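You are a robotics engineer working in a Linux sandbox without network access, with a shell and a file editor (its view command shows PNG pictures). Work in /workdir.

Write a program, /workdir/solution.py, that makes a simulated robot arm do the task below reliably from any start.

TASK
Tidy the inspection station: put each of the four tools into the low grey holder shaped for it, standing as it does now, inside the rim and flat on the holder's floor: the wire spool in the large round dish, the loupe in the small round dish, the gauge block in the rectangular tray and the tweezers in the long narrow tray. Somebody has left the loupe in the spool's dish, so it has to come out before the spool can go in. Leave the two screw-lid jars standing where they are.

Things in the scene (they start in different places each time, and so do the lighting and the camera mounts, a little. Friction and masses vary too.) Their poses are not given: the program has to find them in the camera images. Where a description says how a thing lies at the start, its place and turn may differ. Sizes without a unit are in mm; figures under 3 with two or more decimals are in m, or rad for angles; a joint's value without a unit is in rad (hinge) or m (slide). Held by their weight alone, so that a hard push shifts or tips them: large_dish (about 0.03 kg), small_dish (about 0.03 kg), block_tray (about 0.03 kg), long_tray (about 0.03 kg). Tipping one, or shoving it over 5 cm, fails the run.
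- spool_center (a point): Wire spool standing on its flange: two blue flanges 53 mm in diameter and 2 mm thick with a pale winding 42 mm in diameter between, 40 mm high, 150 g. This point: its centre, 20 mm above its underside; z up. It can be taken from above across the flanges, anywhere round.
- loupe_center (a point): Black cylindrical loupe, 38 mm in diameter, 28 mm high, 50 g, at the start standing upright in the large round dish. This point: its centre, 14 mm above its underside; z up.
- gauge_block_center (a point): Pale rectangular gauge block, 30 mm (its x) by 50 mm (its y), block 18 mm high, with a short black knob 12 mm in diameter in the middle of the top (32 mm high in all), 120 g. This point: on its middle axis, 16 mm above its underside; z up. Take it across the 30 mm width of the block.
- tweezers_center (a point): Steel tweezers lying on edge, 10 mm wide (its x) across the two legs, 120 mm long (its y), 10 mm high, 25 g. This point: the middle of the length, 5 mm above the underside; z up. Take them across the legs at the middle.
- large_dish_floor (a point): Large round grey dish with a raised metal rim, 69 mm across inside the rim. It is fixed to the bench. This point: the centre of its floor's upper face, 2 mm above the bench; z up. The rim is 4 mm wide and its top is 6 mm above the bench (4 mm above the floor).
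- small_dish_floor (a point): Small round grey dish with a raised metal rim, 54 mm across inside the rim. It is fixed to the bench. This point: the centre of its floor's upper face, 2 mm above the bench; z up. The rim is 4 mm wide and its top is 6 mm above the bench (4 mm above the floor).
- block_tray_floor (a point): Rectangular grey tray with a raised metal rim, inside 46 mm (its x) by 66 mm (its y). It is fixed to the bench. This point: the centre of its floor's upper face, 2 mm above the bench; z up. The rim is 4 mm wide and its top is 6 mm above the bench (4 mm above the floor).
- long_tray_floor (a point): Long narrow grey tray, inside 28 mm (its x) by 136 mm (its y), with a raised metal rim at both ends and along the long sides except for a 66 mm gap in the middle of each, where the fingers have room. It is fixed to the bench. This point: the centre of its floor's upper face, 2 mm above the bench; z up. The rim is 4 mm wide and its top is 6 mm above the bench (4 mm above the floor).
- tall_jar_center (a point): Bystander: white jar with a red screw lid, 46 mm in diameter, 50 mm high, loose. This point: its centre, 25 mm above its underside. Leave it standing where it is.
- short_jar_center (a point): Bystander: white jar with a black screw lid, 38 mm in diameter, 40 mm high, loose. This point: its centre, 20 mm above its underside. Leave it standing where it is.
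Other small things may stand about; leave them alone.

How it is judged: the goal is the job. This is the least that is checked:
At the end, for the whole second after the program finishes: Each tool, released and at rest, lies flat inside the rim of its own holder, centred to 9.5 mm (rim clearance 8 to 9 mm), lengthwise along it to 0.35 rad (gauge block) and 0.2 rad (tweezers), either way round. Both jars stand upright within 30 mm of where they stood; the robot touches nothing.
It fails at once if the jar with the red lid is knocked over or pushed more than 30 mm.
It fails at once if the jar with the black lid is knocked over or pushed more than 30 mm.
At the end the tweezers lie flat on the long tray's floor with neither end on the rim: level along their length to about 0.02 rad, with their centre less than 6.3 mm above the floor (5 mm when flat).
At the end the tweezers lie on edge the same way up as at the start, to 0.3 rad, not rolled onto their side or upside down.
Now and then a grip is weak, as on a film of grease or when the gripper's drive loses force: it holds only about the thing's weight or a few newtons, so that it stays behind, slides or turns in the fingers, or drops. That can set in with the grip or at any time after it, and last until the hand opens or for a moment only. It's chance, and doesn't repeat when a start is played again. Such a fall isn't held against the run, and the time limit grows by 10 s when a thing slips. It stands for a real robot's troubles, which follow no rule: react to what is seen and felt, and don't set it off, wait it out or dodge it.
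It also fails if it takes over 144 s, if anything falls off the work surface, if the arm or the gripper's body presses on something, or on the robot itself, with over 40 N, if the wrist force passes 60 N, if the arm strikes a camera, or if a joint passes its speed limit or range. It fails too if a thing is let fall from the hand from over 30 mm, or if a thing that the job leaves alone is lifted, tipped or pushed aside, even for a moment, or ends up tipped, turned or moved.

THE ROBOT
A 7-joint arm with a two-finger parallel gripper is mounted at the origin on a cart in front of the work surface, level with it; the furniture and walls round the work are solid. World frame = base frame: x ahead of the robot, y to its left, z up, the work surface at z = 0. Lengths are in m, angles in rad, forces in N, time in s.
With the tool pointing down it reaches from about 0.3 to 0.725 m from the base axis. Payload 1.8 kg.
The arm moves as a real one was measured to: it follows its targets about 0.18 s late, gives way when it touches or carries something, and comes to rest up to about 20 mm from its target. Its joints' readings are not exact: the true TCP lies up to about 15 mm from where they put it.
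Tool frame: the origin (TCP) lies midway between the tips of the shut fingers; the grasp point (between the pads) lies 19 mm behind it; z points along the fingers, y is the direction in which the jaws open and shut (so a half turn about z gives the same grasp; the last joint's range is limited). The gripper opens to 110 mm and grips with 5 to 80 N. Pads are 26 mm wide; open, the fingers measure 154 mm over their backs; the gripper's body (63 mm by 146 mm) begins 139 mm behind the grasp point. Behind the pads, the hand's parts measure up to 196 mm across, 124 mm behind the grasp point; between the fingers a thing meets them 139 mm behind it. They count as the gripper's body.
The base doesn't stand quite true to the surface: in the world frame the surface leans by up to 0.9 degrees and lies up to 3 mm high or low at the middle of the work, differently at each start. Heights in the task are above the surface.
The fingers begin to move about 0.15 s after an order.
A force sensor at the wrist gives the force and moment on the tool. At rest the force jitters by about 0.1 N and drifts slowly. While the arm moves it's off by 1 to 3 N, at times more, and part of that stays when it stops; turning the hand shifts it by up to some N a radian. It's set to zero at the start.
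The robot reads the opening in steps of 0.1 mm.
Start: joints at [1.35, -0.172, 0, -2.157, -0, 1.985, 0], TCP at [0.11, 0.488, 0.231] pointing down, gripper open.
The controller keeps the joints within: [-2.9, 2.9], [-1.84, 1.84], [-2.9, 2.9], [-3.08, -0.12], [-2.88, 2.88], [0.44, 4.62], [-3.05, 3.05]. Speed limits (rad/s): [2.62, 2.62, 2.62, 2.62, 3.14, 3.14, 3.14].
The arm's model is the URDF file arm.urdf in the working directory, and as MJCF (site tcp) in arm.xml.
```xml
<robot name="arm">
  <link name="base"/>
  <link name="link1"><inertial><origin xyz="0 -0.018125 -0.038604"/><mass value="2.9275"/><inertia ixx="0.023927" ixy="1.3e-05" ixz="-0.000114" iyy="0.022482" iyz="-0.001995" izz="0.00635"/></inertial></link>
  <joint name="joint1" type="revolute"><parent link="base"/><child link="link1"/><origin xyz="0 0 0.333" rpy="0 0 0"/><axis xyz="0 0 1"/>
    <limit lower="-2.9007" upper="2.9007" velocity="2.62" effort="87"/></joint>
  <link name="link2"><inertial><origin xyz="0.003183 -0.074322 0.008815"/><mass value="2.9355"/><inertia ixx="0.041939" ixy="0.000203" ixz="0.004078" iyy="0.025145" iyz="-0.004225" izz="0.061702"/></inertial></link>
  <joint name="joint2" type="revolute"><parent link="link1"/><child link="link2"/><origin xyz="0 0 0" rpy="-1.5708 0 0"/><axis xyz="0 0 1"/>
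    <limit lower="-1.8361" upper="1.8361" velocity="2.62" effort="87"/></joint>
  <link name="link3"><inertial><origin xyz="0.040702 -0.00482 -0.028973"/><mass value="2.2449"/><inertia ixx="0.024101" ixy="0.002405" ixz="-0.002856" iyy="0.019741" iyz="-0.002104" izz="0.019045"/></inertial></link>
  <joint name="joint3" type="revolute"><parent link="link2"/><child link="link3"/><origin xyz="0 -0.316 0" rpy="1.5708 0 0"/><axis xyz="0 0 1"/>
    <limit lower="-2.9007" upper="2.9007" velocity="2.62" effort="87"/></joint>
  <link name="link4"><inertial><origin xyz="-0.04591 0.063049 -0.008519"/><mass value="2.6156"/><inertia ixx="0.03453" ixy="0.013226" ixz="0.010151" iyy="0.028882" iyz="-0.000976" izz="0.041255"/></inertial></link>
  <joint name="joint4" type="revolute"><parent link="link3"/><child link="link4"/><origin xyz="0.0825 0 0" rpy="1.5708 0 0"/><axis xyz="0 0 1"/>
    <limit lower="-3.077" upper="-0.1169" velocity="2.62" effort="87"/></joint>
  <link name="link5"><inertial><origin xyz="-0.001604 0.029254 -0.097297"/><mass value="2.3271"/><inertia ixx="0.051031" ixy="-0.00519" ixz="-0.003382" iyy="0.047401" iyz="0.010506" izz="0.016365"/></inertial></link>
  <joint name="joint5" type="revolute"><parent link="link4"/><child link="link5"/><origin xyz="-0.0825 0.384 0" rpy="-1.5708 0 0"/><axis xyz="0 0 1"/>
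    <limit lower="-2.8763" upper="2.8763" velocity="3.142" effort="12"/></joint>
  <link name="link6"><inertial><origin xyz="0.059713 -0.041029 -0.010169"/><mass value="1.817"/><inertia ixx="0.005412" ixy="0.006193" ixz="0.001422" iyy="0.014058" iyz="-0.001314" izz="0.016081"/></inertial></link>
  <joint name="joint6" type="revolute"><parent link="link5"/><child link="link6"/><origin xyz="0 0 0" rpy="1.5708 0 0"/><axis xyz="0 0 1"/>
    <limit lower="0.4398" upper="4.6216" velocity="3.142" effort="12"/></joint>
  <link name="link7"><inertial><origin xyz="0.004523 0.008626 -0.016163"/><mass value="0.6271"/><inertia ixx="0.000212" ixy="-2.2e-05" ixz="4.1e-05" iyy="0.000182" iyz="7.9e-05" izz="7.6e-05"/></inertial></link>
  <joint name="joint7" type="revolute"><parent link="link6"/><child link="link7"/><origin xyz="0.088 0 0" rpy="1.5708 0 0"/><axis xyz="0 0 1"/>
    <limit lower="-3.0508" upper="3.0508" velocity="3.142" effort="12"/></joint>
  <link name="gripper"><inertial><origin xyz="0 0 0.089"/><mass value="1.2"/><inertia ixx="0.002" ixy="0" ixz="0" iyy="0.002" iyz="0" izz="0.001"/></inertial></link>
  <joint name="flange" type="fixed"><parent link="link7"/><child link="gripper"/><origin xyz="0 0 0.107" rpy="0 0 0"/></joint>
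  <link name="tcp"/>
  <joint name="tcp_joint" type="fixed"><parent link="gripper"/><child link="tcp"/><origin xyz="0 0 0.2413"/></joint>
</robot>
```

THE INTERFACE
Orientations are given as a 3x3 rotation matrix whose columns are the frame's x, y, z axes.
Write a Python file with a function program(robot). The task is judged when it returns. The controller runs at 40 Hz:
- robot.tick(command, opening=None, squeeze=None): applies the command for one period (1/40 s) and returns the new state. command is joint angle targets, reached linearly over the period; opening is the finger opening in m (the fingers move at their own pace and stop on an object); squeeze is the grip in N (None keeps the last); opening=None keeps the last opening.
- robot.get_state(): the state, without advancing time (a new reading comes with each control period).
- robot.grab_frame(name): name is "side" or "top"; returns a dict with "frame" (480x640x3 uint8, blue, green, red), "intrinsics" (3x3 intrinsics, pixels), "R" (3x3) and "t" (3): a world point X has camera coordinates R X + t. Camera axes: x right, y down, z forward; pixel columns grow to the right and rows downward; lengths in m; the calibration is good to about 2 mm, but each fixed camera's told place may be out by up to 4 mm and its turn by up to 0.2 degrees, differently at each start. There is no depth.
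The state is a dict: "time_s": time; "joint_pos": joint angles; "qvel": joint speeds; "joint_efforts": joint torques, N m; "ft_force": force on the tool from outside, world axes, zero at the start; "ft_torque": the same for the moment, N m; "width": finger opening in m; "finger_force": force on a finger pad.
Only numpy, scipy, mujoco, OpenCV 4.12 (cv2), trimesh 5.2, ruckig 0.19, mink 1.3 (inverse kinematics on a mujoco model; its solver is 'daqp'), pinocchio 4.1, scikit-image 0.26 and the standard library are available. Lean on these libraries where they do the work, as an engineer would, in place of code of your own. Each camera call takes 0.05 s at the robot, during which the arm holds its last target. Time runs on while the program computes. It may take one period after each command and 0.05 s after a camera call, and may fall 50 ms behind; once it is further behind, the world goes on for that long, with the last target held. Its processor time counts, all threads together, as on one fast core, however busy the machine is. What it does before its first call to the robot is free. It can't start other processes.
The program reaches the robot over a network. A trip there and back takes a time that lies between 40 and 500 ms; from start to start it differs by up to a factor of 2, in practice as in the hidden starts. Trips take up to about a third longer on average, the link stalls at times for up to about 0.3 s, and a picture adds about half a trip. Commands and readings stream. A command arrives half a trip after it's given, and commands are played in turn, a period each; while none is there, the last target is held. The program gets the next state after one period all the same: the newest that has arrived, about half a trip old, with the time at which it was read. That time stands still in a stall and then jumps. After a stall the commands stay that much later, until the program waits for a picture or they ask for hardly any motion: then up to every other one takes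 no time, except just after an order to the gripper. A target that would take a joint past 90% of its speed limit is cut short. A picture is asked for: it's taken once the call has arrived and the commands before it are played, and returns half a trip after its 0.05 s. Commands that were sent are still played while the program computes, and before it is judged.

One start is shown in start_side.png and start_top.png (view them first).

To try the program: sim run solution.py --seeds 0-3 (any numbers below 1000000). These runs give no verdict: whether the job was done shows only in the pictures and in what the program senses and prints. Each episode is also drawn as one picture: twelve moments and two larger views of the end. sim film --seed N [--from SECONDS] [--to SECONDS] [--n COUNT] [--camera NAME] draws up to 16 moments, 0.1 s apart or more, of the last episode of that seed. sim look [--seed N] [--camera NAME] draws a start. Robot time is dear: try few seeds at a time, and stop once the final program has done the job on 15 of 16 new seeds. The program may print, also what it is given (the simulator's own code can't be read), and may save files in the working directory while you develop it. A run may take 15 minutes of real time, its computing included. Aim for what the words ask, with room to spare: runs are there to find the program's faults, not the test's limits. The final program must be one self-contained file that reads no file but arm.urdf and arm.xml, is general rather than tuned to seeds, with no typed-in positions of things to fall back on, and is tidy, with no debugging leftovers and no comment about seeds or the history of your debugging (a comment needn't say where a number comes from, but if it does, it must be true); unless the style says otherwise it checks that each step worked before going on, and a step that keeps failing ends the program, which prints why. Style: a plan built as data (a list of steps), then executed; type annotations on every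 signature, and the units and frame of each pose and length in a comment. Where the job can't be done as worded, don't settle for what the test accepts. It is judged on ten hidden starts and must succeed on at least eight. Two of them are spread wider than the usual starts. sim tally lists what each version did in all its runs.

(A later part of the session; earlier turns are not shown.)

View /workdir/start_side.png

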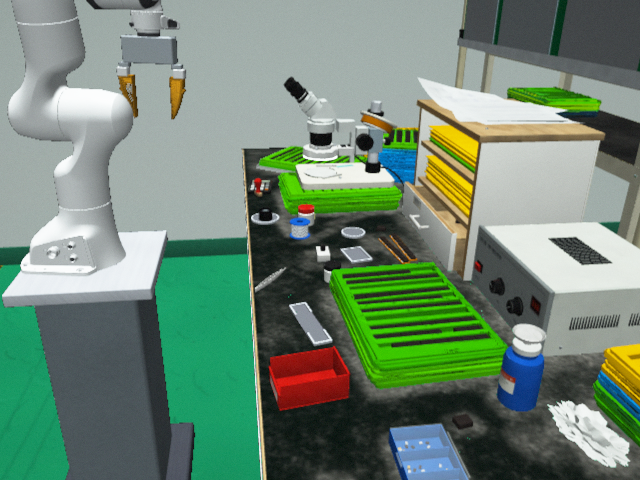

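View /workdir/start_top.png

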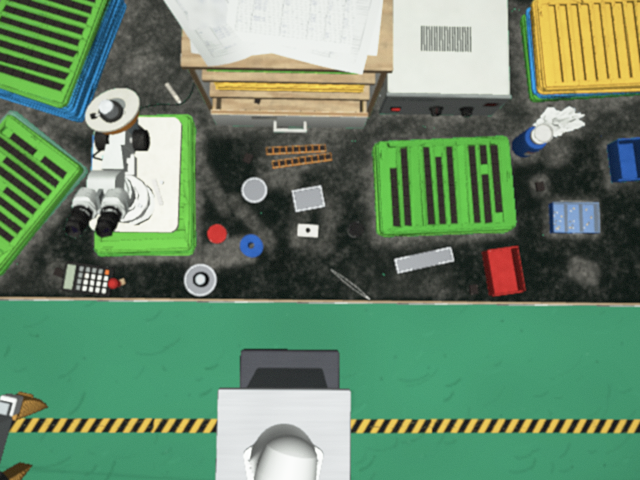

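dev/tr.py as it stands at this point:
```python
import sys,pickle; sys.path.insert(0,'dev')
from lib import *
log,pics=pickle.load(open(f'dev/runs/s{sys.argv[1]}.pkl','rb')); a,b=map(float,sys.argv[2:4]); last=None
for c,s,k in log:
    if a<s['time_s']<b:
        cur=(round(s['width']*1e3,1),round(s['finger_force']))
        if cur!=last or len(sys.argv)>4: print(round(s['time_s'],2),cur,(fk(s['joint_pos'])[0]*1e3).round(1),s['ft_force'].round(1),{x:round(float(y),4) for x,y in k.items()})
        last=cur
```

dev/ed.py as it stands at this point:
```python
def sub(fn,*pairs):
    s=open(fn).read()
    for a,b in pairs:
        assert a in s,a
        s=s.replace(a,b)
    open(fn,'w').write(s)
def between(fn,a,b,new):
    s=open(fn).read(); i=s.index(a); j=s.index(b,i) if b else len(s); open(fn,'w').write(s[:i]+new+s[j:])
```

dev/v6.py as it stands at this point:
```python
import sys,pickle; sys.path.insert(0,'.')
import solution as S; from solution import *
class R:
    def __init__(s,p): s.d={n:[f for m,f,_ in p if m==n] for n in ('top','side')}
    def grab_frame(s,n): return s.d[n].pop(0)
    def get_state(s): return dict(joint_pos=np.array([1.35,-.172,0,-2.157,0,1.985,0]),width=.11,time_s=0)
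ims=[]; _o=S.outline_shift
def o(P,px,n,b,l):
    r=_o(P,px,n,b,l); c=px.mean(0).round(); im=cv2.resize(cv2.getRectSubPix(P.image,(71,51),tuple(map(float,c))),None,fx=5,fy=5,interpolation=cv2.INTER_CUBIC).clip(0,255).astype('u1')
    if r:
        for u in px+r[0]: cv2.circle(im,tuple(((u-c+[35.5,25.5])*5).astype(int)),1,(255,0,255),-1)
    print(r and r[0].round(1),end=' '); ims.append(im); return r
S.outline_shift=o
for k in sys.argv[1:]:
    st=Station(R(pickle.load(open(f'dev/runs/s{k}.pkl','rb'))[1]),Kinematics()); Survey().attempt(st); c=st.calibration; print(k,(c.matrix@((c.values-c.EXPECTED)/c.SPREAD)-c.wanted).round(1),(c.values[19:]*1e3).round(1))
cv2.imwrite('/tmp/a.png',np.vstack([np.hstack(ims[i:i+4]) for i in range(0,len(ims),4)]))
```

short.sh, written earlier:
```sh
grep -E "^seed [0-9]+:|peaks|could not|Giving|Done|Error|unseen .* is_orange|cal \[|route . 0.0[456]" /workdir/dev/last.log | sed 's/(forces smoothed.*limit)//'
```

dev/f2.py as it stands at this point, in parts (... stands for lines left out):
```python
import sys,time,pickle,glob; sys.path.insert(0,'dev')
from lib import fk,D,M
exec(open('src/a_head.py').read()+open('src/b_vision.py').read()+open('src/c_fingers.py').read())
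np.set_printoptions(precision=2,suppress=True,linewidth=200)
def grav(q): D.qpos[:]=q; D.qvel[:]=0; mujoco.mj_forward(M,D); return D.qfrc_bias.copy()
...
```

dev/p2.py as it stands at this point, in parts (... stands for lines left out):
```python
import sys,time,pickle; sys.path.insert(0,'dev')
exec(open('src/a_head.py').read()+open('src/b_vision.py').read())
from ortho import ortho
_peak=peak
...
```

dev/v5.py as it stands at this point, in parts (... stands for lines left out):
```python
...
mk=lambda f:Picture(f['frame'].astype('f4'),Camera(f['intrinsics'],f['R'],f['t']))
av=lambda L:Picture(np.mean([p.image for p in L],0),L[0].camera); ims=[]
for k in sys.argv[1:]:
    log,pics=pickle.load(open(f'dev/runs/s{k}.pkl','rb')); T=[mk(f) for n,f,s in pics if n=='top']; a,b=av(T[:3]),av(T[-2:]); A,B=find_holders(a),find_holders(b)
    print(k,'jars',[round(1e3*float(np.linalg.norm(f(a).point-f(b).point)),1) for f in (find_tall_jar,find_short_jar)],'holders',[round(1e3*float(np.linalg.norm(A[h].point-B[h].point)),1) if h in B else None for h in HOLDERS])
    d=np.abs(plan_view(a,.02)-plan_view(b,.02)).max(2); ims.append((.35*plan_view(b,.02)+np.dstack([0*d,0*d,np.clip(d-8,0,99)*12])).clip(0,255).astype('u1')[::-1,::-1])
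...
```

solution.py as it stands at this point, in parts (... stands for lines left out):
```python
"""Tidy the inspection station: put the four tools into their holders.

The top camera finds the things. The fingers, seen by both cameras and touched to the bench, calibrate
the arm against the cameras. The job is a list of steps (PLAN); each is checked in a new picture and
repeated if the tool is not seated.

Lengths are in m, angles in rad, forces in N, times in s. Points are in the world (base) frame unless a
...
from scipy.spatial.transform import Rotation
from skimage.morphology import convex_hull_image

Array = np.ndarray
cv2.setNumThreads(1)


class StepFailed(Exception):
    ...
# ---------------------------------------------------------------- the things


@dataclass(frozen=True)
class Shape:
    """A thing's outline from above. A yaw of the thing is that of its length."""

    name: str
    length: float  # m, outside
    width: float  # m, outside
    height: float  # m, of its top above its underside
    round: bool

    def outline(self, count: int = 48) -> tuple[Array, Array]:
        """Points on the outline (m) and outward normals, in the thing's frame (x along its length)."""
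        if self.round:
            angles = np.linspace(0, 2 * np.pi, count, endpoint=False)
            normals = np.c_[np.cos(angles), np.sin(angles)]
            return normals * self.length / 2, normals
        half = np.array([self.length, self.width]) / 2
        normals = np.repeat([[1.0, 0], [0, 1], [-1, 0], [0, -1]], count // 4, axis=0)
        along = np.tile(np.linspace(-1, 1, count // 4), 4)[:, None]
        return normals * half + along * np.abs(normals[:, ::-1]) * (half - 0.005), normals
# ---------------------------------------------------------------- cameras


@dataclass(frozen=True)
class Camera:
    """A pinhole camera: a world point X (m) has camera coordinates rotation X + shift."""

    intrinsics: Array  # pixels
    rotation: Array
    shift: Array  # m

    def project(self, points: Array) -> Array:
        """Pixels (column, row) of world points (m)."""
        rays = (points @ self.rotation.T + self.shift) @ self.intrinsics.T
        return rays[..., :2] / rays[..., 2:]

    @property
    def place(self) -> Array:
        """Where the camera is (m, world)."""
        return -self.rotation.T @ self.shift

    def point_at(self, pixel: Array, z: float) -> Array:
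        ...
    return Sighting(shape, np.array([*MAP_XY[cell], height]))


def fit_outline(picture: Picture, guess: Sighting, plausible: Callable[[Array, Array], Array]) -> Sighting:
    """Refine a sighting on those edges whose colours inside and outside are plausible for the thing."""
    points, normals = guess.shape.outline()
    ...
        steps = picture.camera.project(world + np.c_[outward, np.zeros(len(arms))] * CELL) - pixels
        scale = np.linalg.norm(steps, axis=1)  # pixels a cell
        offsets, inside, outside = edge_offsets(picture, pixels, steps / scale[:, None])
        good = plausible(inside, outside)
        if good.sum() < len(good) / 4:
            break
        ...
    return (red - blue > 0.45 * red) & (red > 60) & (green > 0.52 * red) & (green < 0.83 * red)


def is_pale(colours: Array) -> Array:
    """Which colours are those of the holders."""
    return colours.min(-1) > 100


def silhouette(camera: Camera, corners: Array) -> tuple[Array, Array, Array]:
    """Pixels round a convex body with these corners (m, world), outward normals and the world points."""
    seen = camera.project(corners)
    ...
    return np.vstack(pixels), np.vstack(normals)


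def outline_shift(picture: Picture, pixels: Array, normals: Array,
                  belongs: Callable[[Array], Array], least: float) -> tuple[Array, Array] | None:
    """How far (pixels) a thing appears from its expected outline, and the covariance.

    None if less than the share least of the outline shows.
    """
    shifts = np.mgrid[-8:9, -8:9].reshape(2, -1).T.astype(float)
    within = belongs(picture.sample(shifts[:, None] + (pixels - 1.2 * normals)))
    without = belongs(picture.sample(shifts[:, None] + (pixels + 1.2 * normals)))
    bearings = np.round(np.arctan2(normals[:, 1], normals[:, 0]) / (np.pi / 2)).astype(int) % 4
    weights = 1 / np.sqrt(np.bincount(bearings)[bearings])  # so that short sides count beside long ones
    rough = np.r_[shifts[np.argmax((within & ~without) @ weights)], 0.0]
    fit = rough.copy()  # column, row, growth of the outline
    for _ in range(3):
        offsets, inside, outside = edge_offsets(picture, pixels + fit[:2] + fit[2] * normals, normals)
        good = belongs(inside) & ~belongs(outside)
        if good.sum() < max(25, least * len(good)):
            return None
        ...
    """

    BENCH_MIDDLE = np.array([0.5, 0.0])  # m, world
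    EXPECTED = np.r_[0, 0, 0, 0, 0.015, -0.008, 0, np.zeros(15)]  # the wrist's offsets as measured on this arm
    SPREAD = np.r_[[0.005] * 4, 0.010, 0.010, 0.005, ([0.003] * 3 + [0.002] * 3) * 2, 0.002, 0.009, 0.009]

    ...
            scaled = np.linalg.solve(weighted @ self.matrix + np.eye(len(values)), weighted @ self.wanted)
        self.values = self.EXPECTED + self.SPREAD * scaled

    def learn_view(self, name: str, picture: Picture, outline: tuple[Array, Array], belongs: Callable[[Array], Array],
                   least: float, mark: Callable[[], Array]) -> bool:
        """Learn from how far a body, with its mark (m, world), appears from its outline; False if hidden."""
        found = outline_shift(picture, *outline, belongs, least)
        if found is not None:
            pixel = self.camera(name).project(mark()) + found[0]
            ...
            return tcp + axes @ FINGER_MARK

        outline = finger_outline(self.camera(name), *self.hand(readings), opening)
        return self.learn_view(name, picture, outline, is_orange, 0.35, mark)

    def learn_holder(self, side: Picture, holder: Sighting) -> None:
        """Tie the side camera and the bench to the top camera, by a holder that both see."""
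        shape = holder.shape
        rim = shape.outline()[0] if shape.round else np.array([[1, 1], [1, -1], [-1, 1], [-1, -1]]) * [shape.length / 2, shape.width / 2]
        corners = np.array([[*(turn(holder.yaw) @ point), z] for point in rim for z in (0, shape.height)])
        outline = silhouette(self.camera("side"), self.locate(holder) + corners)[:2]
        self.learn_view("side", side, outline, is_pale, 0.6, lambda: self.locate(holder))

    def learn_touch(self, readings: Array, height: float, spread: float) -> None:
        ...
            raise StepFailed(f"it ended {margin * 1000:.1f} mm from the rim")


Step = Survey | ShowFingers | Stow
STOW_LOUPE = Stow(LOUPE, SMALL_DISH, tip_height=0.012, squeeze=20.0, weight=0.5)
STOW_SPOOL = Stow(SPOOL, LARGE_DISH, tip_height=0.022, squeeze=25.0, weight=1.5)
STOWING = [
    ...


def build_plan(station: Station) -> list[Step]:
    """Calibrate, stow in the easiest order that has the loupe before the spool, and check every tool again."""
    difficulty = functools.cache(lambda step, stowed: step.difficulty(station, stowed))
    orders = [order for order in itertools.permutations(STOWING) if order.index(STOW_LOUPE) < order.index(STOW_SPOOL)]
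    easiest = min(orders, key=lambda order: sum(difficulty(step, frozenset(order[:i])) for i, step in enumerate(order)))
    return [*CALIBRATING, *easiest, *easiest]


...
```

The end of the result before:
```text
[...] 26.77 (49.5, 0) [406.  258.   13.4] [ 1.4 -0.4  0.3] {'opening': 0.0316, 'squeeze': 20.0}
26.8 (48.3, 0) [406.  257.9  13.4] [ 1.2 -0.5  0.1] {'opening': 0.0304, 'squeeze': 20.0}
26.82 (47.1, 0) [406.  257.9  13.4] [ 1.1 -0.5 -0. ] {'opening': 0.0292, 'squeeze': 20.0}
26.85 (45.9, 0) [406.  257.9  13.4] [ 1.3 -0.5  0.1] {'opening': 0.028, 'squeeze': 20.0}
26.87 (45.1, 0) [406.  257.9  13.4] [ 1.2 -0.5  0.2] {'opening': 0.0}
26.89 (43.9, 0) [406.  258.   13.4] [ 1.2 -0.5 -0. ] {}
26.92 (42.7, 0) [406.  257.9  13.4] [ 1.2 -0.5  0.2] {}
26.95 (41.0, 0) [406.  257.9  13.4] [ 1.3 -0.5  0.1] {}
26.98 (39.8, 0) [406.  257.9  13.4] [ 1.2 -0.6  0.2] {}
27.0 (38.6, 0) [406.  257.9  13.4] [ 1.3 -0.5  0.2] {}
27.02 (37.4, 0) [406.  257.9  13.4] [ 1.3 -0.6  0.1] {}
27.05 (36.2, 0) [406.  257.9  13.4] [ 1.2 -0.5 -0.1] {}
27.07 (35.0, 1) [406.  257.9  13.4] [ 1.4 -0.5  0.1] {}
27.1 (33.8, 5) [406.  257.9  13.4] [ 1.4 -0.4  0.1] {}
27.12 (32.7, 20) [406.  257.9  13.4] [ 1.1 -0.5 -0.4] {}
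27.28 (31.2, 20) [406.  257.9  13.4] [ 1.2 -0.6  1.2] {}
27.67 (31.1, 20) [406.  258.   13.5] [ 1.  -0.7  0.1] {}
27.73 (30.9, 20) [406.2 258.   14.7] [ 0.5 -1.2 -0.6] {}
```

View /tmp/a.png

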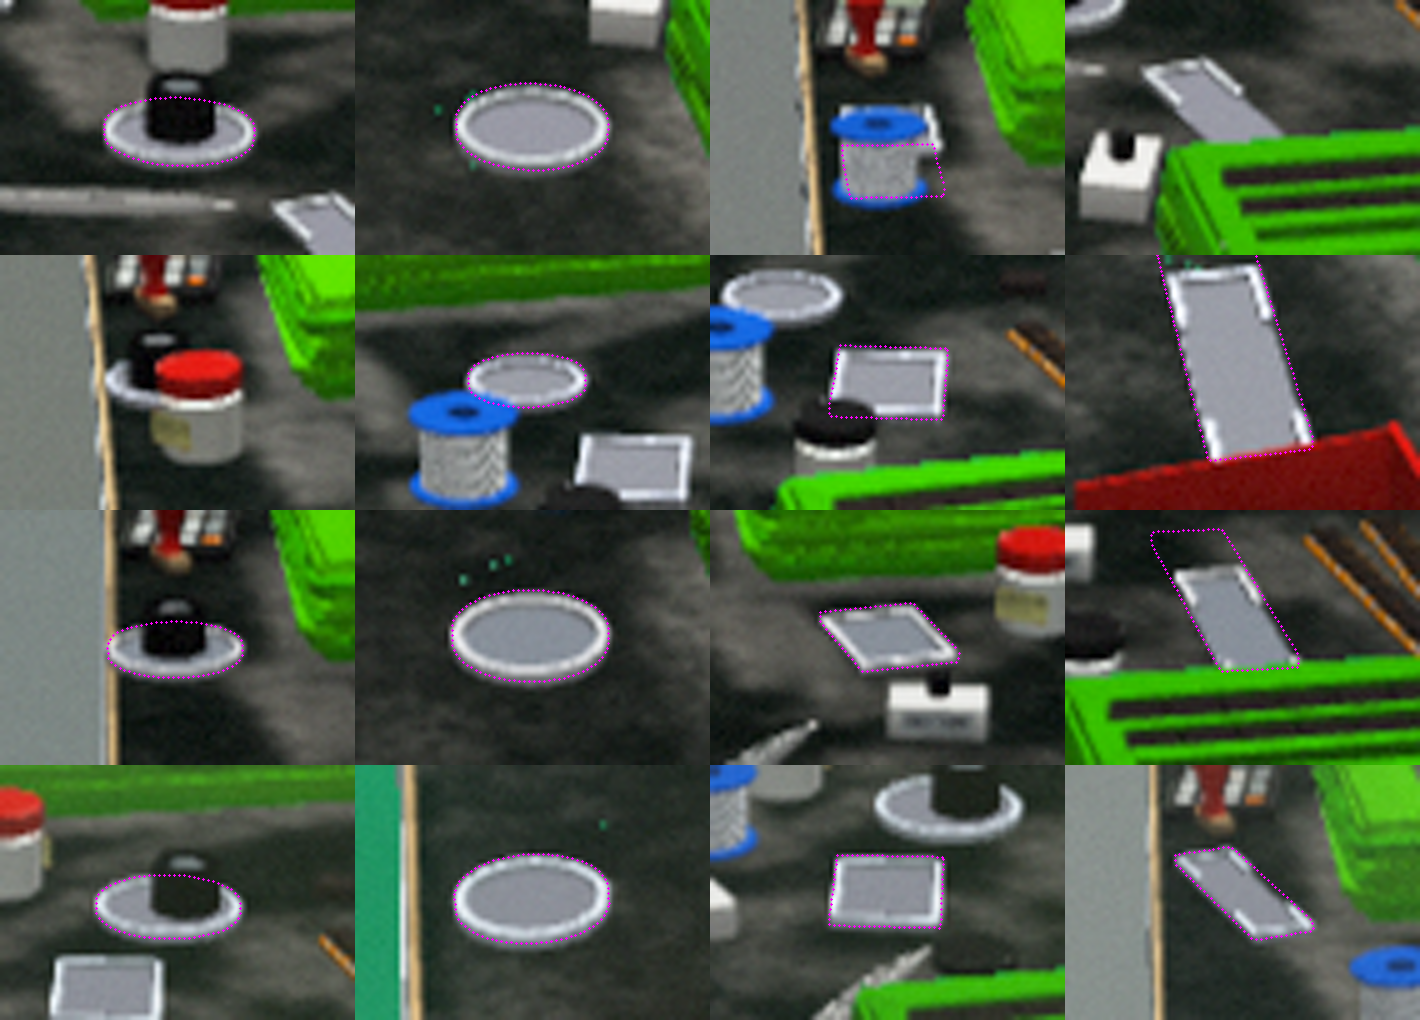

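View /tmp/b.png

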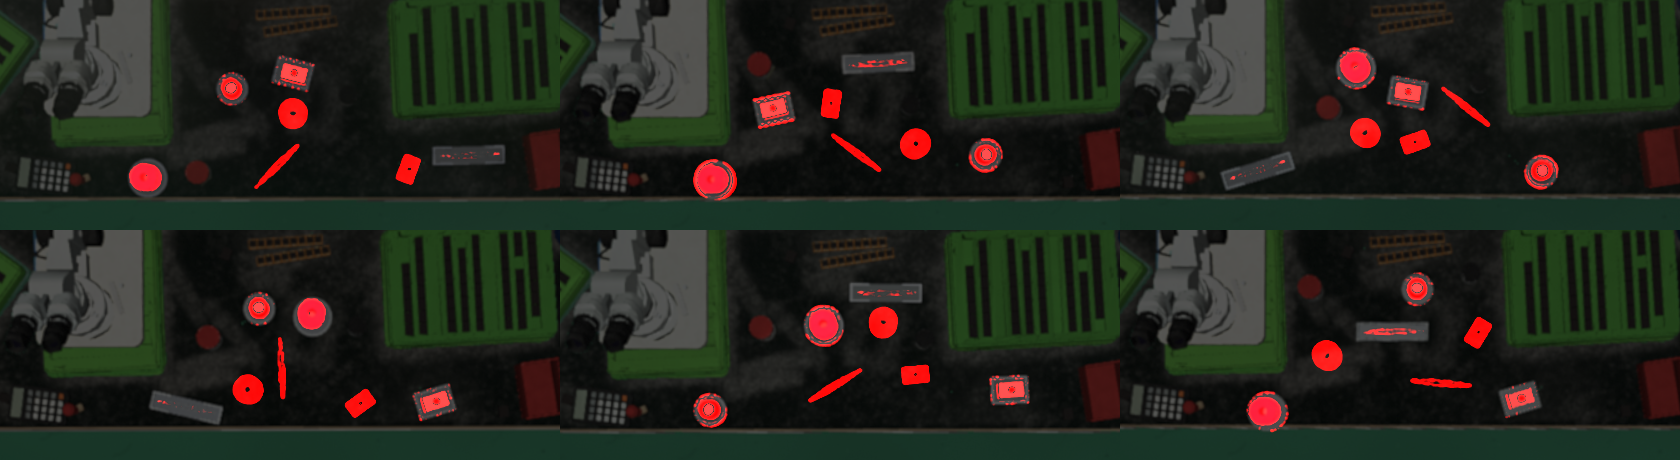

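```bash
cd /workdir; python dev/tr.py 101 27.6 29 | head -14; python - <<'E'
import sys; sys.path.insert(0,'dev')
from ed import *
C='src/c_fingers.py'
between(C,"def is_pale(","def silhouette",'''def finger_edge(inside: Array, outside: Array) -> Array:
    """Edges of a finger against anything else."""
    return is_orange(inside) & ~is_orange(outside)


def holder_edge(inside: Array, outside: Array) -> Array:
    """Edges of a pale holder against the dark bench, and not against something coloured that hides it."""
    return (inside.min(-1) > 100) & (outside.min(-1) < 100) & (np.ptp(outside, axis=-1) < 35)


''')
sub(C,("""normals: Array,
                  belongs: Callable[[Array], Array], least: float)""","""normals: Array, plausible: EdgeTest,
                  least: float)"""),
("within = belongs(picture.sample(shifts[:, None] + (pixels - 1.2 * normals)))","inside = picture.sample(shifts[:, None] + (pixels - 1.2 * normals))"),
("without = belongs(picture.sample(shifts[:, None] + (pixels + 1.2 * normals)))","outside = picture.sample(shifts[:, None] + (pixels + 1.2 * normals))"),
("(within & ~without) @","plausible(inside, outside) @"),("belongs(inside) & ~belongs(outside)","plausible(inside, outside)"),
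("belongs: Callable[[Array], Array],\n","plausible: EdgeTest,\n"),("*outline, belongs,","*outline, plausible,"),("is_orange, 0.35","finger_edge, 0.35"),("is_pale, 0.6","holder_edge, 0.6"),
("""        rim = shape.outline()[0] if shape.round else np.array([[1, 1], [1, -1], [-1, 1], [-1, -1]]) * [shape.length / 2, shape.width / 2]
""","""        box = np.array([[1, 1], [1, -1], [-1, 1], [-1, -1]]) * [shape.length / 2, shape.width / 2]
        rim = shape.outline()[0] if shape.round else box  # m, the holder's frame
"""),
("    EXPECTED = np.r_[0, 0, 0, 0, 0.015, -0.008, 0, np.zeros(15)]  # the wrist's offsets as measured on this arm","    EXPECTED = np.r_[0, 0, 0, 0, 0.018, -0.008, 0, np.zeros(15)]  # with the wrist offsets typical of this arm"))
sub('src/b_vision.py',("plausible: Callable[[Array, Array], Array]","plausible: EdgeTest"))
sub('src/a_head.py',("Array = np.ndarray\n","Array = np.ndarray\nEdgeTest = Callable[[Array, Array], Array]  # which edges are a thing's, given the colours inside and outside\n"),("The job is a list of steps (PLAN); each is checked in a new picture and\nrepeated if the tool is not seated.","The job is built as a list of steps and then executed; each tool is checked\nin a new picture and stowed again if it is not seated."),("cv2.setNumThreads(1)","\ncv2.setNumThreads(1)"))
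J='src/f_job.py'
sub(J,("Step = Survey | ShowFingers | Stow\n",'''@dataclass(frozen=True)
class CheckJars:
    """See that the jars stand where they stood."""

    def __str__(self) -> str:
        return "confirm that the jars are undisturbed"

    def attempt(self, station: Station) -> None:
        """Do the step once, or raise StepFailed."""
        picture = station.arm.picture("top", 2)
        for jar in (find_tall_jar(picture), find_short_jar(picture)):
            shift = np.linalg.norm(jar.point - station.first_seen[jar.shape].point)  # m
            if shift > 0.006:
                raise StepFailed(f"the {jar.shape.name} appears {shift * 1000:.0f} mm from its place")


Step = Survey | ShowFingers | Stow | CheckJars
'''),("*easiest, *easiest]","*easiest, *easiest, CheckJars()]"),("and check every tool again.","then check everything again."))
sub('dev/v5.py',("av(T[-2:])","av(T[-2:])"))
sub('dev/short.sh',("is_orange","finger"))
E
cat src/[a-f]_*.py > solution.py; python dev/v6.py 3 100 101 102 103 104 105 5 6 10 11 15; awk 'length>120{print FILENAME": "FNR": "length}' solution.py; wc -l solution.py; sed -n '/^class Arm/,$p' solution.py
```

```text
27.62 (31.2, 20) [406.  257.9  13.4] [ 1.2 -0.6  1.2] {}
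27.67 (31.1, 20) [406.  258.   13.5] [ 1.  -0.7  0.1] {}
27.73 (30.9, 20) [406.2 258.   14.7] [ 0.5 -1.2 -0.6] {}
27.75 (30.7, 20) [406.3 258.1  15.9] [ 0.8 -1.1 -0.7] {}
27.77 (30.4, 20) [406.3 258.1  16.9] [ 1.  -0.9 -0.8] {}
27.79 (29.7, 20) [406.4 258.1  19. ] [ 1.  -0.9 -1.1] {}
27.82 (28.6, 20) [406.6 258.2  21.7] [ 1.2 -1.  -0.9] {}
27.85 (20.2, 0) [406.8 258.2  26. ] [ 1.4 -1.5 -0.7] {}
27.88 (12.0, 0) [406.9 258.3  29.7] [ 1.8 -1.  -0.4] {}
27.9 (7.0, 0) [407.2 258.4  33.7] [ 1.1 -0.6  0.4] {}
27.93 (4.2, 0) [407.4 258.5  37.7] [ 1.5 -0.6  0. ] {}
27.95 (2.4, 0) [407.7 258.5  41.8] [ 1.  -1.   0.3] {}
27.96 (2.1, 0) [407.7 258.6  43.2] [ 1.2 -0.8  0.4] {}
27.98 (1.2, 0) [407.9 258.6  47.2] [ 1.2 -1.3 -0.1] {}
[0.9 0.9] [-0.2  0.2] None None 3 [-0.2 -0.   0.1 -0. ] [-0.4  0.1  0.9]
None [-1.1 -0.5] [0.4 0. ] [-0. -1.] 100 [ 0.6  0.2 -0.3 -0.2  0.   0.1] [ 0.3 -2.1 -2.2]
[-0.9  2.1] [-0.  -0.8] [-0.1 -0.5] [-0.1 -0.3] 101 [ 0.1 -0.6  0.  -0.1 -0.   0.3  0.2  0.3] [-0.4  8.8 -5.1]
[-1.7  2.8] [-0.   1.8] [0.2 0.1] [-0.  -0.1] 102 [ 0.3  0.1  0.1 -0.1 -0.3 -0.3  0.1  0. ] [-1.3 -0.4  5.5]
None [-1.4 -1. ] [-1.   1.9] [-0.2  0.5] 103 [-0.9  0.5  0.4 -0.2  0.3 -0.2] [0.1 6.8 5. ]
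None [ 1.1 -1.1] [-0.2  1.4] None 104 [-0.3  0.2  0.1 -0.1] [ 0.1 -0.6  5.9]
None [-0.5  0.4] [-0.4 -0.4] [-0.1  0.1] 105 [-0.4  0.   0.1  0.1  0.1 -0.1] [-0.1 -1.9 -2.6]
None [-1.  -1.5] [0.5 1. ] [0.3 0.9] 5 [ 0.7  0.5 -0.1 -0.2 -0.2 -0.2] [ 0.3  2.9 13. ]
[ 1.1 -4.3] [ 0.7 -0.4] [ 0.4 -1. ] [0.1 0.2] 6 [ 0.5  0.3 -0.5 -0.  -0.3  0.4 -0.3 -0.4] [ 1.2 -7.6 -0.5]
[-1.1 -2. ] [ 0.1 -0.4] [0.2 0.3] [-0.3 -1. ] 10 [ 0.3 -0.1 -0.1  0.2 -0.3 -0.3  0.4  0.4] [ 0.8 -8.2  4.8]
[ 3.2 -1.7] None [-0.2 -0.1] [-0.6  0.4] 11 [-0.3  0.  -0.4  0.2  0.7 -0.3] [ 0.2  3.1 -4.6]
[0.1 0.7] [0.3 0.6] [0.1 0.7] [ 0.3 -0.5] 15 [ 0.4 -0.1 -0.1  0.1  0.  -0.2 -0.3  0.2] [-0.5  0.6 10.7]
solution.py: 146: 126
solution.py: 217: 125
solution.py: 267: 123
solution.py: 279: 126
solution.py: 302: 123
solution.py: 350: 128
solution.py: 410: 123
solution.py: 420: 121
solution.py: 701: 123
solution.py: 882: 136
solution.py: 885: 126
solution.py: 1031: 122
solution.py: 1041: 123
solution.py: 1046: 130
solution.py: 1057: 135
1207 solution.py
class Arm:
    """Straight-line moves of the true TCP, with the arm's lag and friction fed forward."""

    def __init__(self, robot: Any, kinematics: Kinematics, calibration: Calibration) -> None:
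        self.robot, self.kinematics, self.calibration = robot, kinematics, calibration
        self.state = robot.get_state()
        self.joints = self.readings.copy()  # rad, as read: where the arm is meant to be
        self.speeds = np.zeros(7)  # rad/s
        self.opening = self.state["width"]  # m, as last ordered
        self.load = 0.0  # N, the weight in the hand
        tcp, axes = calibration.hand(self.joints)
        self.pose = Pose(tcp, np.arctan2(axes[1, 0], axes[0, 0]))  # where the hand is meant to be

    @property
    def readings(self) -> Array:
        """The joint angles as last read (rad)."""
        return self.state["joint_pos"]

    @property
    def tcp(self) -> Array:
        """Where the TCP was last (m, world)."""
        return self.calibration.hand(self.readings)[0]

    def tick(self, joints: Array, **gripper: float) -> None:
        """Send the target that brings the joints to these readings (rad) in one period."""
        speeds = (joints - self.joints) / PERIOD
        torques = JOINT_FRICTION * np.tanh(speeds / 0.003) + JOINT_BIAS
        lead = self.kinematics.lead(joints, speeds, (speeds - self.speeds) / PERIOD, torques, UNCARRIED_WEIGHT + self.load)
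        self.joints, self.speeds = joints, speeds
        self.state = self.robot.tick(joints + lead, **gripper)

    def wait(self, seconds: float) -> None:
        """Hold the present target."""
        for _ in range(round(seconds / PERIOD)):
            self.tick(self.joints)

    def settle(self) -> None:
        """Hold until the readings show that the commands sent so far are played and the arm is at rest."""
        self.wait(0.3)
        still = 0
        for _ in range(40):
            before = self.state["time_s"]
            self.tick(self.joints)
            still = still + (self.state["time_s"] > before) if np.abs(self.state["qvel"]).max() < 0.015 else 0
            if still >= 4:
                return

    def adopt(self) -> None:
        """Take the place where the resting arm is for where it is meant to be, which ends any pressing."""
        self.joints = self.readings.copy()
        self.pose = replace(self.pose, point=self.tcp)

    def move(self, goal: Pose, speed: float, stop: Callable[[], bool] | None = None) -> bool:
        """Move straight to a pose at up to speed (m/s); False if stop() ended the move."""
        start, offsets = self.pose, self.calibration.offsets
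        solved = self.kinematics.inverse(start, self.joints + offsets)
        gap = self.joints + offsets - solved  # left by a new calibration or by adopt(); closed along the way
        spans = np.abs([np.linalg.norm(goal.point - start.point), goal.yaw - start.yaw, goal.lean - start.lean])
        spans = np.maximum(spans, [0.004, 0.01, 0.01])  # m, rad, rad
        limits = np.array([[speed, 1.0, 6.0], [1.5, 4.0, 20.0], [0.8, 2.0, 10.0]]) / spans[:, None]
        wish, trajectory = ruckig.InputParameter(1), ruckig.Trajectory(1)
        wish.current_position, wish.target_position = [0.0], [1.0]
        wish.max_velocity, wish.max_acceleration, wish.max_jerk = limits.min(0)[:, None].tolist()
        ruckig.Ruckig(1).calculate(wish, trajectory)
        for time in np.arange(PERIOD, trajectory.duration + PERIOD, PERIOD):
            share = trajectory.at_time(min(time, trajectory.duration))[0][0]
            self.pose = start.toward(goal, share)
            solved = self.kinematics.inverse(self.pose, solved)
            self.tick(solved + (1 - share) * gap - offsets)
            if stop is not None and stop():
                self.speeds = np.zeros(7)
                return False
        return True

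    def force_guard(self, limit: float) -> Callable[[], bool]:
        """A test of whether the upward force on the hand has grown by limit (N) from what it is now."""
        resting = self.state["ft_force"][2]
        return lambda: self.state["ft_force"][2] - resting > limit

    def lower_until_touch(self, z: float, depth: float) -> bool:
        """Lower the TCP to where contact is expected (m, world z) and up to depth (m) further; True on contact."""
        touching, pressing = self.force_guard(1.5), self.force_guard(6.0)
        above = self.pose.point[2] - z
        free = above < 0.025 or self.move(self.pose.raised(0.015 - above), 0.08, pressing)
        for under in np.arange(0.006, depth + 0.001, 0.006):
            free = free and self.move(self.pose.raised(z - under - self.pose.point[2]), 0.025, pressing)
            self.settle()
            if self.tcp[2] - self.pose.point[2] > 0.002 and touching():
                self.adopt()
                return True
            free = True
        return False

    def set_opening(self, opening: float) -> None:
        """Order the fingers to an opening (m) at their own pace."""
        self.opening = opening
        self.tick(self.joints, opening=opening)

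    def ease_fingers(self, opening: float, squeeze: float) -> None:
        """Bring the fingers slowly to an opening (m), gripping with squeeze (N) whatever stops them."""
        start = self.state["width"]
        for between in np.linspace(start, opening, int(abs(opening - start) / (0.05 * PERIOD)) + 2)[1:]:
            self.tick(self.joints, opening=between, squeeze=squeeze)
        self.opening = opening

    def grip(self, width: float, squeeze: float) -> bool:
        """Close on a thing of this width (m); False if the fingers do not come to press with squeeze (N)."""
        self.ease_fingers(max(width - 0.010, 0.0), squeeze)
        self.set_opening(0.0)
        firm = 0
        for _ in range(60):
            self.tick(self.joints)
            firm = firm + 1 if self.state["finger_force"] > 0.8 * squeeze else 0
            if firm >= 10:
                return True
        return False

    def picture(self, name: str, count: int = 1) -> Picture:
        """The mean of count pictures from a camera; the state is then that of the last one's moment."""
        picture = grab(self.robot, name, count)
        self.state = self.robot.get_state()
        return picture


def grab(robot: Any, name: str, count: int = 1) -> Picture:
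    """The mean of count pictures from the camera "top" or "side"."""
    frames = [robot.grab_frame(name) for _ in range(count)]
    image = np.mean([frame["frame"] for frame in frames], axis=0, dtype=np.float32)
    return Picture(image, Camera(frames[0]["intrinsics"], frames[0]["R"], frames[0]["t"]))


# ---------------------------------------------------------------- keeping clear of things

CLUTTER_HEIGHT = 0.06  # m, assumed for whatever stands on the bench and is not one of the known things
TRAVEL_HEIGHT = 0.075  # m, of the empty hand's TCP
CARRY_GAP = 0.018  # m, kept under a carried tool
WRIST_RANGE = (-0.26, 2.89)  # rad, of the last joint: a half turn, with the wrist's connector to the right


def find_clutter(picture: Picture, known: list[Sighting]) -> tuple[Array, float]:
    """The map cells that are not bench, floor or a known thing, and the bench's front edge (m, world x)."""
    view = cv2.GaussianBlur(plan_view(picture, 0.02), (0, 0), 0.7)
    bench = (view.mean(2) < 140) & (np.ptp(view, axis=2) < 35)
    floor = (view[..., 0] > view[..., 2] + 12) & (view[..., 1] > view[..., 0])
    clutter = ~bench & ~floor
    for seen in known:
        clutter &= ~footprint(seen, 0.010)
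    clutter = cv2.morphologyEx(clutter.astype(np.uint8), cv2.MORPH_OPEN, disc(0.012))
    clutter = ndimage.binary_fill_holes(cv2.morphologyEx(clutter, cv2.MORPH_CLOSE, disc(0.024)))
    return clutter, MAP_XY[np.argmin(floor.mean(1) > 0.5), 0, 0]


def obstacle_points(clutter: Array, things: list[Sighting]) -> Array:
    """Rows of x, y (m, world) and height (m) along the edges of the clutter and of these things."""
    rows = [np.c_[clutter, np.full(len(clutter), CLUTTER_HEIGHT)]]
    for seen in things + [replace(seen, shape=KNOB) for seen in things if seen.shape == BLOCK]:
        height = BLOCK_BODY_HEIGHT if seen.shape == BLOCK else seen.shape.height
        edge = seen.point[:2] + seen.shape.outline(32)[0] @ turn(seen.yaw).T
        rows.append(np.c_[edge, np.full(len(edge), height + FLOOR_HEIGHT)])
    return np.vstack(rows)


def gaps(obstacles: Array, pose: Pose, half_length: float, half_width: float | Array) -> Array:
    """The level distance (m) from each obstacle point to a box round the TCP, sized (m) along tool x and y."""
    local = np.abs((obstacles[:, :2] - pose.point[:2]) @ turn(pose.yaw))
    return np.maximum(local[:, 0] - half_length, local[:, 1] - half_width)


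def finger_room(obstacles: Array, pose: Pose, tip_height: float, opening: float) -> float:
    """The least level distance (m) from the open fingers, with their tips at this height (m), to an obstacle."""
    tall = obstacles[obstacles[:, 2] > tip_height]
    backs = opening / 2 + np.interp(tall[:, 2] - tip_height, FINGER_DEPTHS, FINGER_THICKNESS)
    return gaps(tall, pose, PAD_WIDTH / 2, backs).min(initial=1.0)


def reachable_yaw(point: Array, yaw: float) -> float:
    """This yaw, or the one a half turn from it, whichever keeps the wrist in its range at a point (m, world)."""
    middle = np.arctan2(point[1], point[0]) - np.mean(WRIST_RANGE)
    return middle + fold(yaw - middle)


def plan_route(obstacles: Array, start: Pose, goal: Pose, tool: Shape | None, edge: float) -> tuple[list[Pose], float]:
    """The corners of a route, straight or with up to two bends, and the height (m) of what it passes over.

    The hand holds the tool, or is empty. A bend keeps well behind the bench's front edge (m, world x).
    """
    least = TRAVEL_HEIGHT - CARRY_GAP if tool is None else LARGE_DISH.height
    length, width = (0.0, 0.04) if tool is None else (tool.length, tool.width)  # m, of what is between the jaws
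    obstacles = obstacles[obstacles[:, 2] > least + FLOOR_HEIGHT]
    clutter = obstacles[:, 2] >= CLUTTER_HEIGHT

    def judge(corners: list[Pose]) -> tuple[float, float]:
        height, cost = least, 0.0
        for first, second in zip(corners, corners[1:]):
            span = np.linalg.norm((second.point - first.point)[:2])
            count = 2 + int((span + length / 2 * abs(second.yaw - first.yaw)) / 0.02)
            cost += 0.05 * span + 0.008
            for share in np.linspace(0, 1, count):
                pose = first.toward(second, share)
                gap = np.minimum(gaps(obstacles, pose, length / 2, width / 2),
                                 gaps(obstacles, pose, PAD_WIDTH / 2, width / 2 + 0.02))
                height = obstacles[gap < 0.012, 2].max(initial=height)
                cost += span / count * (12 * (0.04 - gap[clutter].min(initial=0.04)) + 0.2 * (gap < 0.012).any())
        return cost + height, height

    routes = [[start, goal]]
    span = goal.point - start.point
    sideways = np.array([-span[1], span[0], 0]) / max(np.hypot(*span[:2]), 1e-6)
    for shares, aside in itertools.product(([0.25], [0.5], [0.75], [0.15, 0.85]), (-0.13, -0.09, -0.06, -0.03, 0.03, 0.06, 0.09, 0.13)):
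        on_line = [start.toward(goal, share) for share in shares]
        bends = [replace(pose, point=pose.point + aside * sideways) for pose in on_line]
        if all(bend.point[0] > edge + (0.0 if tool is None else 0.04) and np.hypot(*bend.point[:2]) < 0.68 for bend in bends):
            routes.append([start, *bends, goal])
    verdicts = [judge(route) for route in routes]
    best = int(np.argmin([cost for cost, _ in verdicts]))
    return routes[best][1:], verdicts[best][1]


# ---------------------------------------------------------------- the job

TIME_LIMIT = 144.0  # s
STOW_TIME = 20.0  # s, that one try at stowing a tool may take
TRIES = 6  # for each step
RIM_MARGIN = 0.0025  # m, wanted between a seated tool and the rim
GRIP_PLAYS = (0.007, 0.011, 0.016, 0.024)  # m, by which the fingers may open wider than a tool to take it
RELEASE_PLAY = 0.010  # m, the same to let it go
FAST, BRISK, CARRYING = 0.45, 0.2, 0.15  # m/s
# Poses (m, world) that leave the top camera's view of the bench free.
PARKS = (Pose(np.array([0.22, 0.36, 0.12]), 0.0), Pose(np.array([0.22, -0.36, 0.12]), -1.6))


class Station:
    """The arm, its calibration and what the top camera last saw."""

    def __init__(self, robot: Any, kinematics: Kinematics) -> None:
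        self.first = grab(robot, "top", 3)
        self.side = grab(robot, "side")
        self.calibration = Calibration(kinematics, {"top": self.first.camera, "side": self.side.camera})
        self.arm = Arm(robot, kinematics, self.calibration)
        self.seen: dict[Shape, Sighting] = {}
< truncated lines 283-287 >
...k(self) -> None:
        """Park the empty hand and find the holders and tools anew; a tool not seen standing is forgotten."""
        self.travel(min(PARKS, key=lambda park: np.linalg.norm(park.point - self.arm.pose.point)))
        picture = self.arm.picture("top", 2)
        found = find_holders(picture)
        for shape in HOLDERS:
            moved = shape in found and np.linalg.norm(found[shape].point - self.seen[shape].point) < 0.05
            self.seen[shape] = found[shape] if moved else fit_outline(picture, self.seen[shape], paler_inside)
        finders = {SPOOL: find_spool, LOUPE: find_loupe, BLOCK: lambda view: find_block(view, self.seen[BLOCK_TRAY]),
                   TWEEZERS: lambda view: find_tweezers(new_streaks(view, self.seen, self.first, self.first_seen), 12)}
        for shape, finder in finders.items():
            try:
                self.seen[shape] = finder(picture)
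            except StepFailed:
                self.seen.pop(shape, None)

    def obstacles(self, *ignored: Shape) -> Array:
        """Rows of x, y (m, world) and height (m) along the edges of everything but the ignored things."""
        return obstacle_points(self.clutter, [seen for shape, seen in self.seen.items() if shape not in ignored])

    def at_height(self, pose: Pose, height: float) -> Pose:
        """This pose with the TCP at a height (m) above the bench."""
        return pose.raised(self.calibration.bench(pose.point) + height - pose.point[2])

    def travel(self, goal: Pose, opening: float | None = None) -> None:
        """Take the empty hand up, round the clutter and to a pose, setting the fingers (m) on the way."""
        arm = self.arm
        route, height = plan_route(self.obstacles(), arm.pose, goal, None, self.edge)
        clear = self.at_height(arm.pose, height + CARRY_GAP)
        if clear.point[2] > arm.pose.point[2] + 0.005:
            arm.move(clear, BRISK)
        if opening is not None:
            arm.set_opening(opening)
        for corner in route:
            arm.move(corner.raised(max(self.at_height(corner, height + CARRY_GAP).point[2] - corner.point[2], 0)), FAST)

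    def watch_fingers(self, *cameras: str) -> bool:
        """Let the arm come to rest and learn from pictures of the fingers; True if each camera saw them."""
        self.arm.wait(0.25)
        views = [(name, self.arm.picture(name), self.arm.readings, self.arm.state["width"]) for name in cameras]
        return all([self.calibration.learn_fingers(*view) for view in views])


@dataclass(frozen=True)
class Survey:
    """Find everything in the first pictures, and tie the two cameras together."""

    def __str__(self) -> str:
        return "survey the bench"

    def attempt(self, station: Station) -> None:
        """Do the step once, or raise StepFailed."""
        if station.seen:
            station.first = station.arm.picture("top", 3)
        station.seen = seen = find_holders(station.first)
        for shape in HOLDERS:
            if shape not in seen:
                raise StepFailed(f"the {shape.name} is not to be seen within reach")
        for finder in (find_tall_jar, find_short_jar, find_spool, find_loupe, find_block):
            found = finder(station.first)
            seen[found.shape] = found
        clutter, station.edge = find_clutter(station.first, list(seen.values()))
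        station.clutter = MAP_XY[clutter & ~ndimage.binary_erosion(clutter, border_value=1) & IN_REACH][::3]
        seen[TWEEZERS] = find_tweezers(streaks(station.first, list(seen.values())) * ~clutter, 16)
        station.first_seen = dict(seen)
        for shape in HOLDERS:
            station.calibration.learn_holder(station.side, station.seen[shape])


@dataclass(frozen=True)
class ShowFingers:
    """Lean the hand so that both cameras see the fingers, and calibrate the arm by them."""

    pose: Pose

    def __str__(self) -> str:
        return f"show the fingers at {self.pose.point}"

    def attempt(self, station: Station) -> None:
        """Do the step once, or raise StepFailed."""
        arm = station.arm
        again = np.allclose(arm.pose.point[:2], self.pose.point[:2])
        arm.set_opening(0.07)
        arm.move(arm.pose.raised(0.015) if again else self.pose, FAST)  # a new try has a new background
        if not station.watch_fingers("side", "top"):
            raise StepFailed("the cameras do not both see the fingers")


@dataclass(frozen=True)
class Stow:
    """Put a tool into its holder, unless it is seated there already, and check it from above."""

    tool: Shape
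    holder: Shape
    tip_height: float  # m, of the fingertips above the tool's underside when they hold it
    squeeze: float  # N
    weight: float  # N

    def __str__(self) -> str:
        return f"put the {self.tool.name} into the {self.holder.name}"

    def margin(self, station: Station) -> float:
        """The least distance (m) from the tool to the inside of the rim; negative if it is not within it."""
        if self.tool not in station.seen:
            raise StepFailed("the tool is not to be seen standing within reach")
        tool, holder = station.seen[self.tool], station.seen[self.holder]
        offset = (station.calibration.locate(tool) - station.calibration.locate(holder))[:2]
        room = np.array([self.holder.length, self.holder.width]) / 2 - RIM_WIDTH
        half = np.array([self.tool.length, self.tool.width]) / 2
        if self.tool.round:
            return room[0] - half[0] - np.linalg.norm(offset)
        return (room - np.abs(offset @ turn(holder.yaw)) - np.abs(turn(tool.yaw - holder.yaw)) @ half).min()

    def choose_hand(self, obstacles: Array, seen: Sighting, plays: tuple[float, ...], near: float) -> tuple[float, float]:
        """The yaw (near the given one if free) and opening (m) that give the fingers most room at a thing."""
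        yaws = np.arange(0, np.pi, np.pi / 18) if self.tool.round else [seen.yaw]

        def merit(choice: tuple[float, float]) -> float:
            yaw, opening = choice
            room = finger_room(obstacles, Pose(seen.point, yaw), self.tip_height - 0.003, opening)
            play = (opening - self.tool.width) / 2
            return min(room, play) + 0.2 * min(room, 0.02) - 0.0005 * abs(yaw - near)

        return max(((reachable_yaw(seen.point, yaw), self.tool.width + play) for yaw in yaws for play in plays), key=merit)

    def difficulty(self, station: Station, stowed: frozenset[Stow]) -> float:
        """A cost (m) for tight room and a high carry, if this step comes when those steps are done."""
        things = station.seen | {step.tool: replace(station.seen[step.holder], shape=step.tool) for step in stowed}
        obstacles = obstacle_points(station.clutter, [things[shape] for shape in things if shape not in (self.tool, self.holder)])
        cost, poses = 0.0, []
        for seen in (things[self.tool], things[self.holder]):
            yaw, opening = self.choose_hand(obstacles, seen, (RELEASE_PLAY,), 0.0)
            poses.append(Pose(seen.point, yaw))
            cost += 10 * max(0.010 - finger_room(obstacles, poses[-1], self.tip_height - 0.003, opening), 0)
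        return cost + plan_route(obstacles, *poses, self.tool, station.edge)[1]

    def pick(self, station: Station) -> None:
        """Close the fingers on the tool."""
        arm, calibration, seen = station.arm, station.calibration, station.seen[self.tool]
        yaw, opening = self.choose_hand(station.obstacles(self.tool), seen, GRIP_PLAYS, np.arctan2(seen.point[1], seen.point[0]) - 0.8)
        station.travel(Pose(calibration.locate(seen), yaw), opening)
        station.watch_fingers("side")
        foot = Pose(calibration.locate(seen), yaw)
        on_holder = any(station.seen[shape].covers(seen.point) for shape in HOLDERS)
        floor = FLOOR_HEIGHT if on_holder else 0.0
        blocked = arm.force_guard(6.0)
        arm.adopt()
        if arm.move(foot.raised(self.tool.height + 0.010), BRISK, blocked) and self.tool == TWEEZERS:
            if not arm.lower_until_touch(foot.point[2] + floor, 0.018) or arm.tcp[2] > foot.point[2] + floor + 0.007:
                raise StepFailed("the fingertips did not find the bench beside the tweezers")
            calibration.learn_touch(arm.readings, floor + 0.0003, 0.002 if on_holder else 0.0007)
            arm.adopt()
            arm.move(arm.pose.raised(self.tip_height), BRISK)
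        elif blocked() or not arm.move(foot.raised(floor + self.tip_height), 0.06, blocked):
            raise StepFailed("the fingers met something on the way down")
        if not arm.grip(self.tool.width, self.squeeze):
            raise StepFailed(f"the grip is weak, {arm.state['finger_force']:.1f} N")
        if not 0.55 * self.tool.width < arm.state["width"] < self.tool.width + 0.003:
            raise StepFailed(f"the fingers closed to {arm.state['width'] * 1000:.0f} mm")

    def place(self, station: Station) -> None:
        """Carry the tool to its holder, no higher than the things on the way ask, and stand it on the floor."""
        arm, calibration, holder = station.arm, station.calibration, station.seen[self.holder]
        tcp, axes = calibration.hand(arm.readings)
        along = (calibration.locate(station.seen[self.tool]) - tcp) @ axes[:, 0]  # m, of the tool from the TCP, tool x
        obstacles = station.obstacles(self.tool)
        reach = max(self.tool.length, PAD_WIDTH) / 2, self.tool.width / 2 + 0.02  # m, of tool and fingers, tool x and y
        yaw, _ = self.choose_hand(station.obstacles(self.tool, self.holder), holder, (RELEASE_PLAY,), arm.pose.yaw)

        def seat() -> Pose:
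            return Pose(calibration.locate(holder) + [*(turn(yaw) @ [-along, 0]), FLOOR_HEIGHT + self.tip_height], yaw)

        def lost() -> bool:
            return arm.state["width"] < 0.45 * self.tool.width

        def failing() -> bool:
            """Whether the tool is gone, or is held weakly over a free place where it can be set down."""
            weak = arm.state["finger_force"] < 0.25 * self.squeeze
            return lost() or (weak and gaps(obstacles, arm.pose, *reach).min() > 0.008)

        route, height = plan_route(obstacles, arm.pose, seat(), self.tool, station.edge)
        arm.load = self.weight
        for corner in (arm.pose, *route):
            if not arm.move(station.at_height(corner, height + CARRY_GAP + self.tip_height), CARRYING, failing):
                raise StepFailed("the grip failed on the way")
        station.watch_fingers("side")
        arm.adopt()
        if lost() or not arm.move(seat().raised(0.012), 0.12, lost):
            raise StepFailed("the grip failed over the holder")
        if not arm.lower_until_touch(seat().point[2], 0.012):
            raise StepFailed("no touchdown was felt")

    def let_go(self, station: Station) -> None:
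        """Open the fingers, having first stood down whatever still hangs in them."""
        arm = station.arm
        if arm.load:
            arm.settle()
            if arm.state["width"] > 0.003:
                arm.lower_until_touch(station.at_height(arm.pose, self.tip_height).point[2], 0.006)
        arm.load = 0.0
        arm.wait(0.1)
        arm.ease_fingers(max(max(arm.state["width"], self.tool.width) + RELEASE_PLAY, arm.opening), self.squeeze)
        arm.wait(0.3)

    def attempt(self, station: Station) -> None:
        """Do the step once, or raise StepFailed."""
        arm = station.arm
        if self.tool not in station.seen:
            station.look()
        margin = self.margin(station)
        late = arm.state["time_s"] + STOW_TIME > TIME_LIMIT
        if margin >= (0.0 if late else RIM_MARGIN):
            return
        before = station.seen[self.tool]
        try:
            self.pick(station)
            gripped = arm.readings
            self.place(station)
            released, arm.load = arm.readings, 0.0
        finally:
            self.let_go(station)
            station.look()
        margin = self.margin(station)
        if margin > -0.003:
            station.calibration.learn_transfer(before, gripped, released, station.seen[self.tool])
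        if margin < RIM_MARGIN:
            raise StepFailed(f"it ended {margin * 1000:.1f} mm from the rim")


@dataclass(frozen=True)
class CheckJars:
    """See that the jars stand where they stood."""

    def __str__(self) -> str:
        return "confirm that the jars are undisturbed"

    def attempt(self, station: Station) -> None:
        """Do the step once, or raise StepFailed."""
        picture = station.arm.picture("top", 2)
        for jar in (find_tall_jar(picture), find_short_jar(picture)):
            shift = np.linalg.norm(jar.point - station.first_seen[jar.shape].point)  # m
            if shift > 0.006:
                raise StepFailed(f"the {jar.shape.name} appears {shift * 1000:.0f} mm from its place")


Step = Survey | ShowFingers | Stow | CheckJars
STOW_LOUPE = Stow(LOUPE, SMALL_DISH, tip_height=0.012, squeeze=20.0, weight=0.5)
STOW_SPOOL = Stow(SPOOL, LARGE_DISH, tip_height=0.022, squeeze=25.0, weight=1.5)
STOWING = [
    Stow(TWEEZERS, LONG_TRAY, tip_height=0.003, squeeze=16.0, weight=0.25),
    Stow(BLOCK, BLOCK_TRAY, tip_height=0.007, squeeze=30.0, weight=1.2),
    STOW_LOUPE,
    STOW_SPOOL,
]
CALIBRATING = [  # m, world
    ShowFingers(Pose(np.array([0.50, 0.16, 0.12]), 0.31, lean=0.65)),
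    ShowFingers(Pose(np.array([0.63, -0.02, 0.12]), -0.03, lean=0.65)),
    ShowFingers(Pose(np.array([0.48, -0.28, 0.12]), -0.53, lean=0.65)),
]


def build_plan(station: Station) -> list[Step]:
    """Calibrate, stow in the easiest order that has the loupe before the spool, then check everything again."""
    difficulty = functools.cache(lambda step, stowed: step.difficulty(station, stowed))
    orders = [order for order in itertools.permutations(STOWING) if order.index(STOW_LOUPE) < order.index(STOW_SPOOL)]
    easiest = min(orders, key=lambda order: sum(difficulty(step, frozenset(order[:i])) for i, step in enumerate(order)))
    return [*CALIBRATING, *easiest, *easiest, CheckJars()]


def execute(plan: list[Step], station: Station) -> bool:
    """Carry out the steps, trying each up to TRIES times; False if one keeps failing."""
    for step in plan:
        for _ in range(TRIES):
            try:
                step.attempt(station)
                break
            except StepFailed as failure:
                print(f"{station.arm.state['time_s']:.1f} s: could not {step}: {failure}")
        else:
            print(f"Giving up: could not {step} in {TRIES} tries.")
            return False
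    return True


def program(robot: Any) -> None:
    """Survey the bench, build the plan and carry it out."""
    station = Station(robot, Kinematics())
    if execute([Survey()], station) and execute(build_plan(station), station):
        margins = (f"{step.tool.name} {step.margin(station) * 1000:.1f} mm" for step in STOWING)
        print("Done. Clear of the rims:", ", ".join(margins))
```

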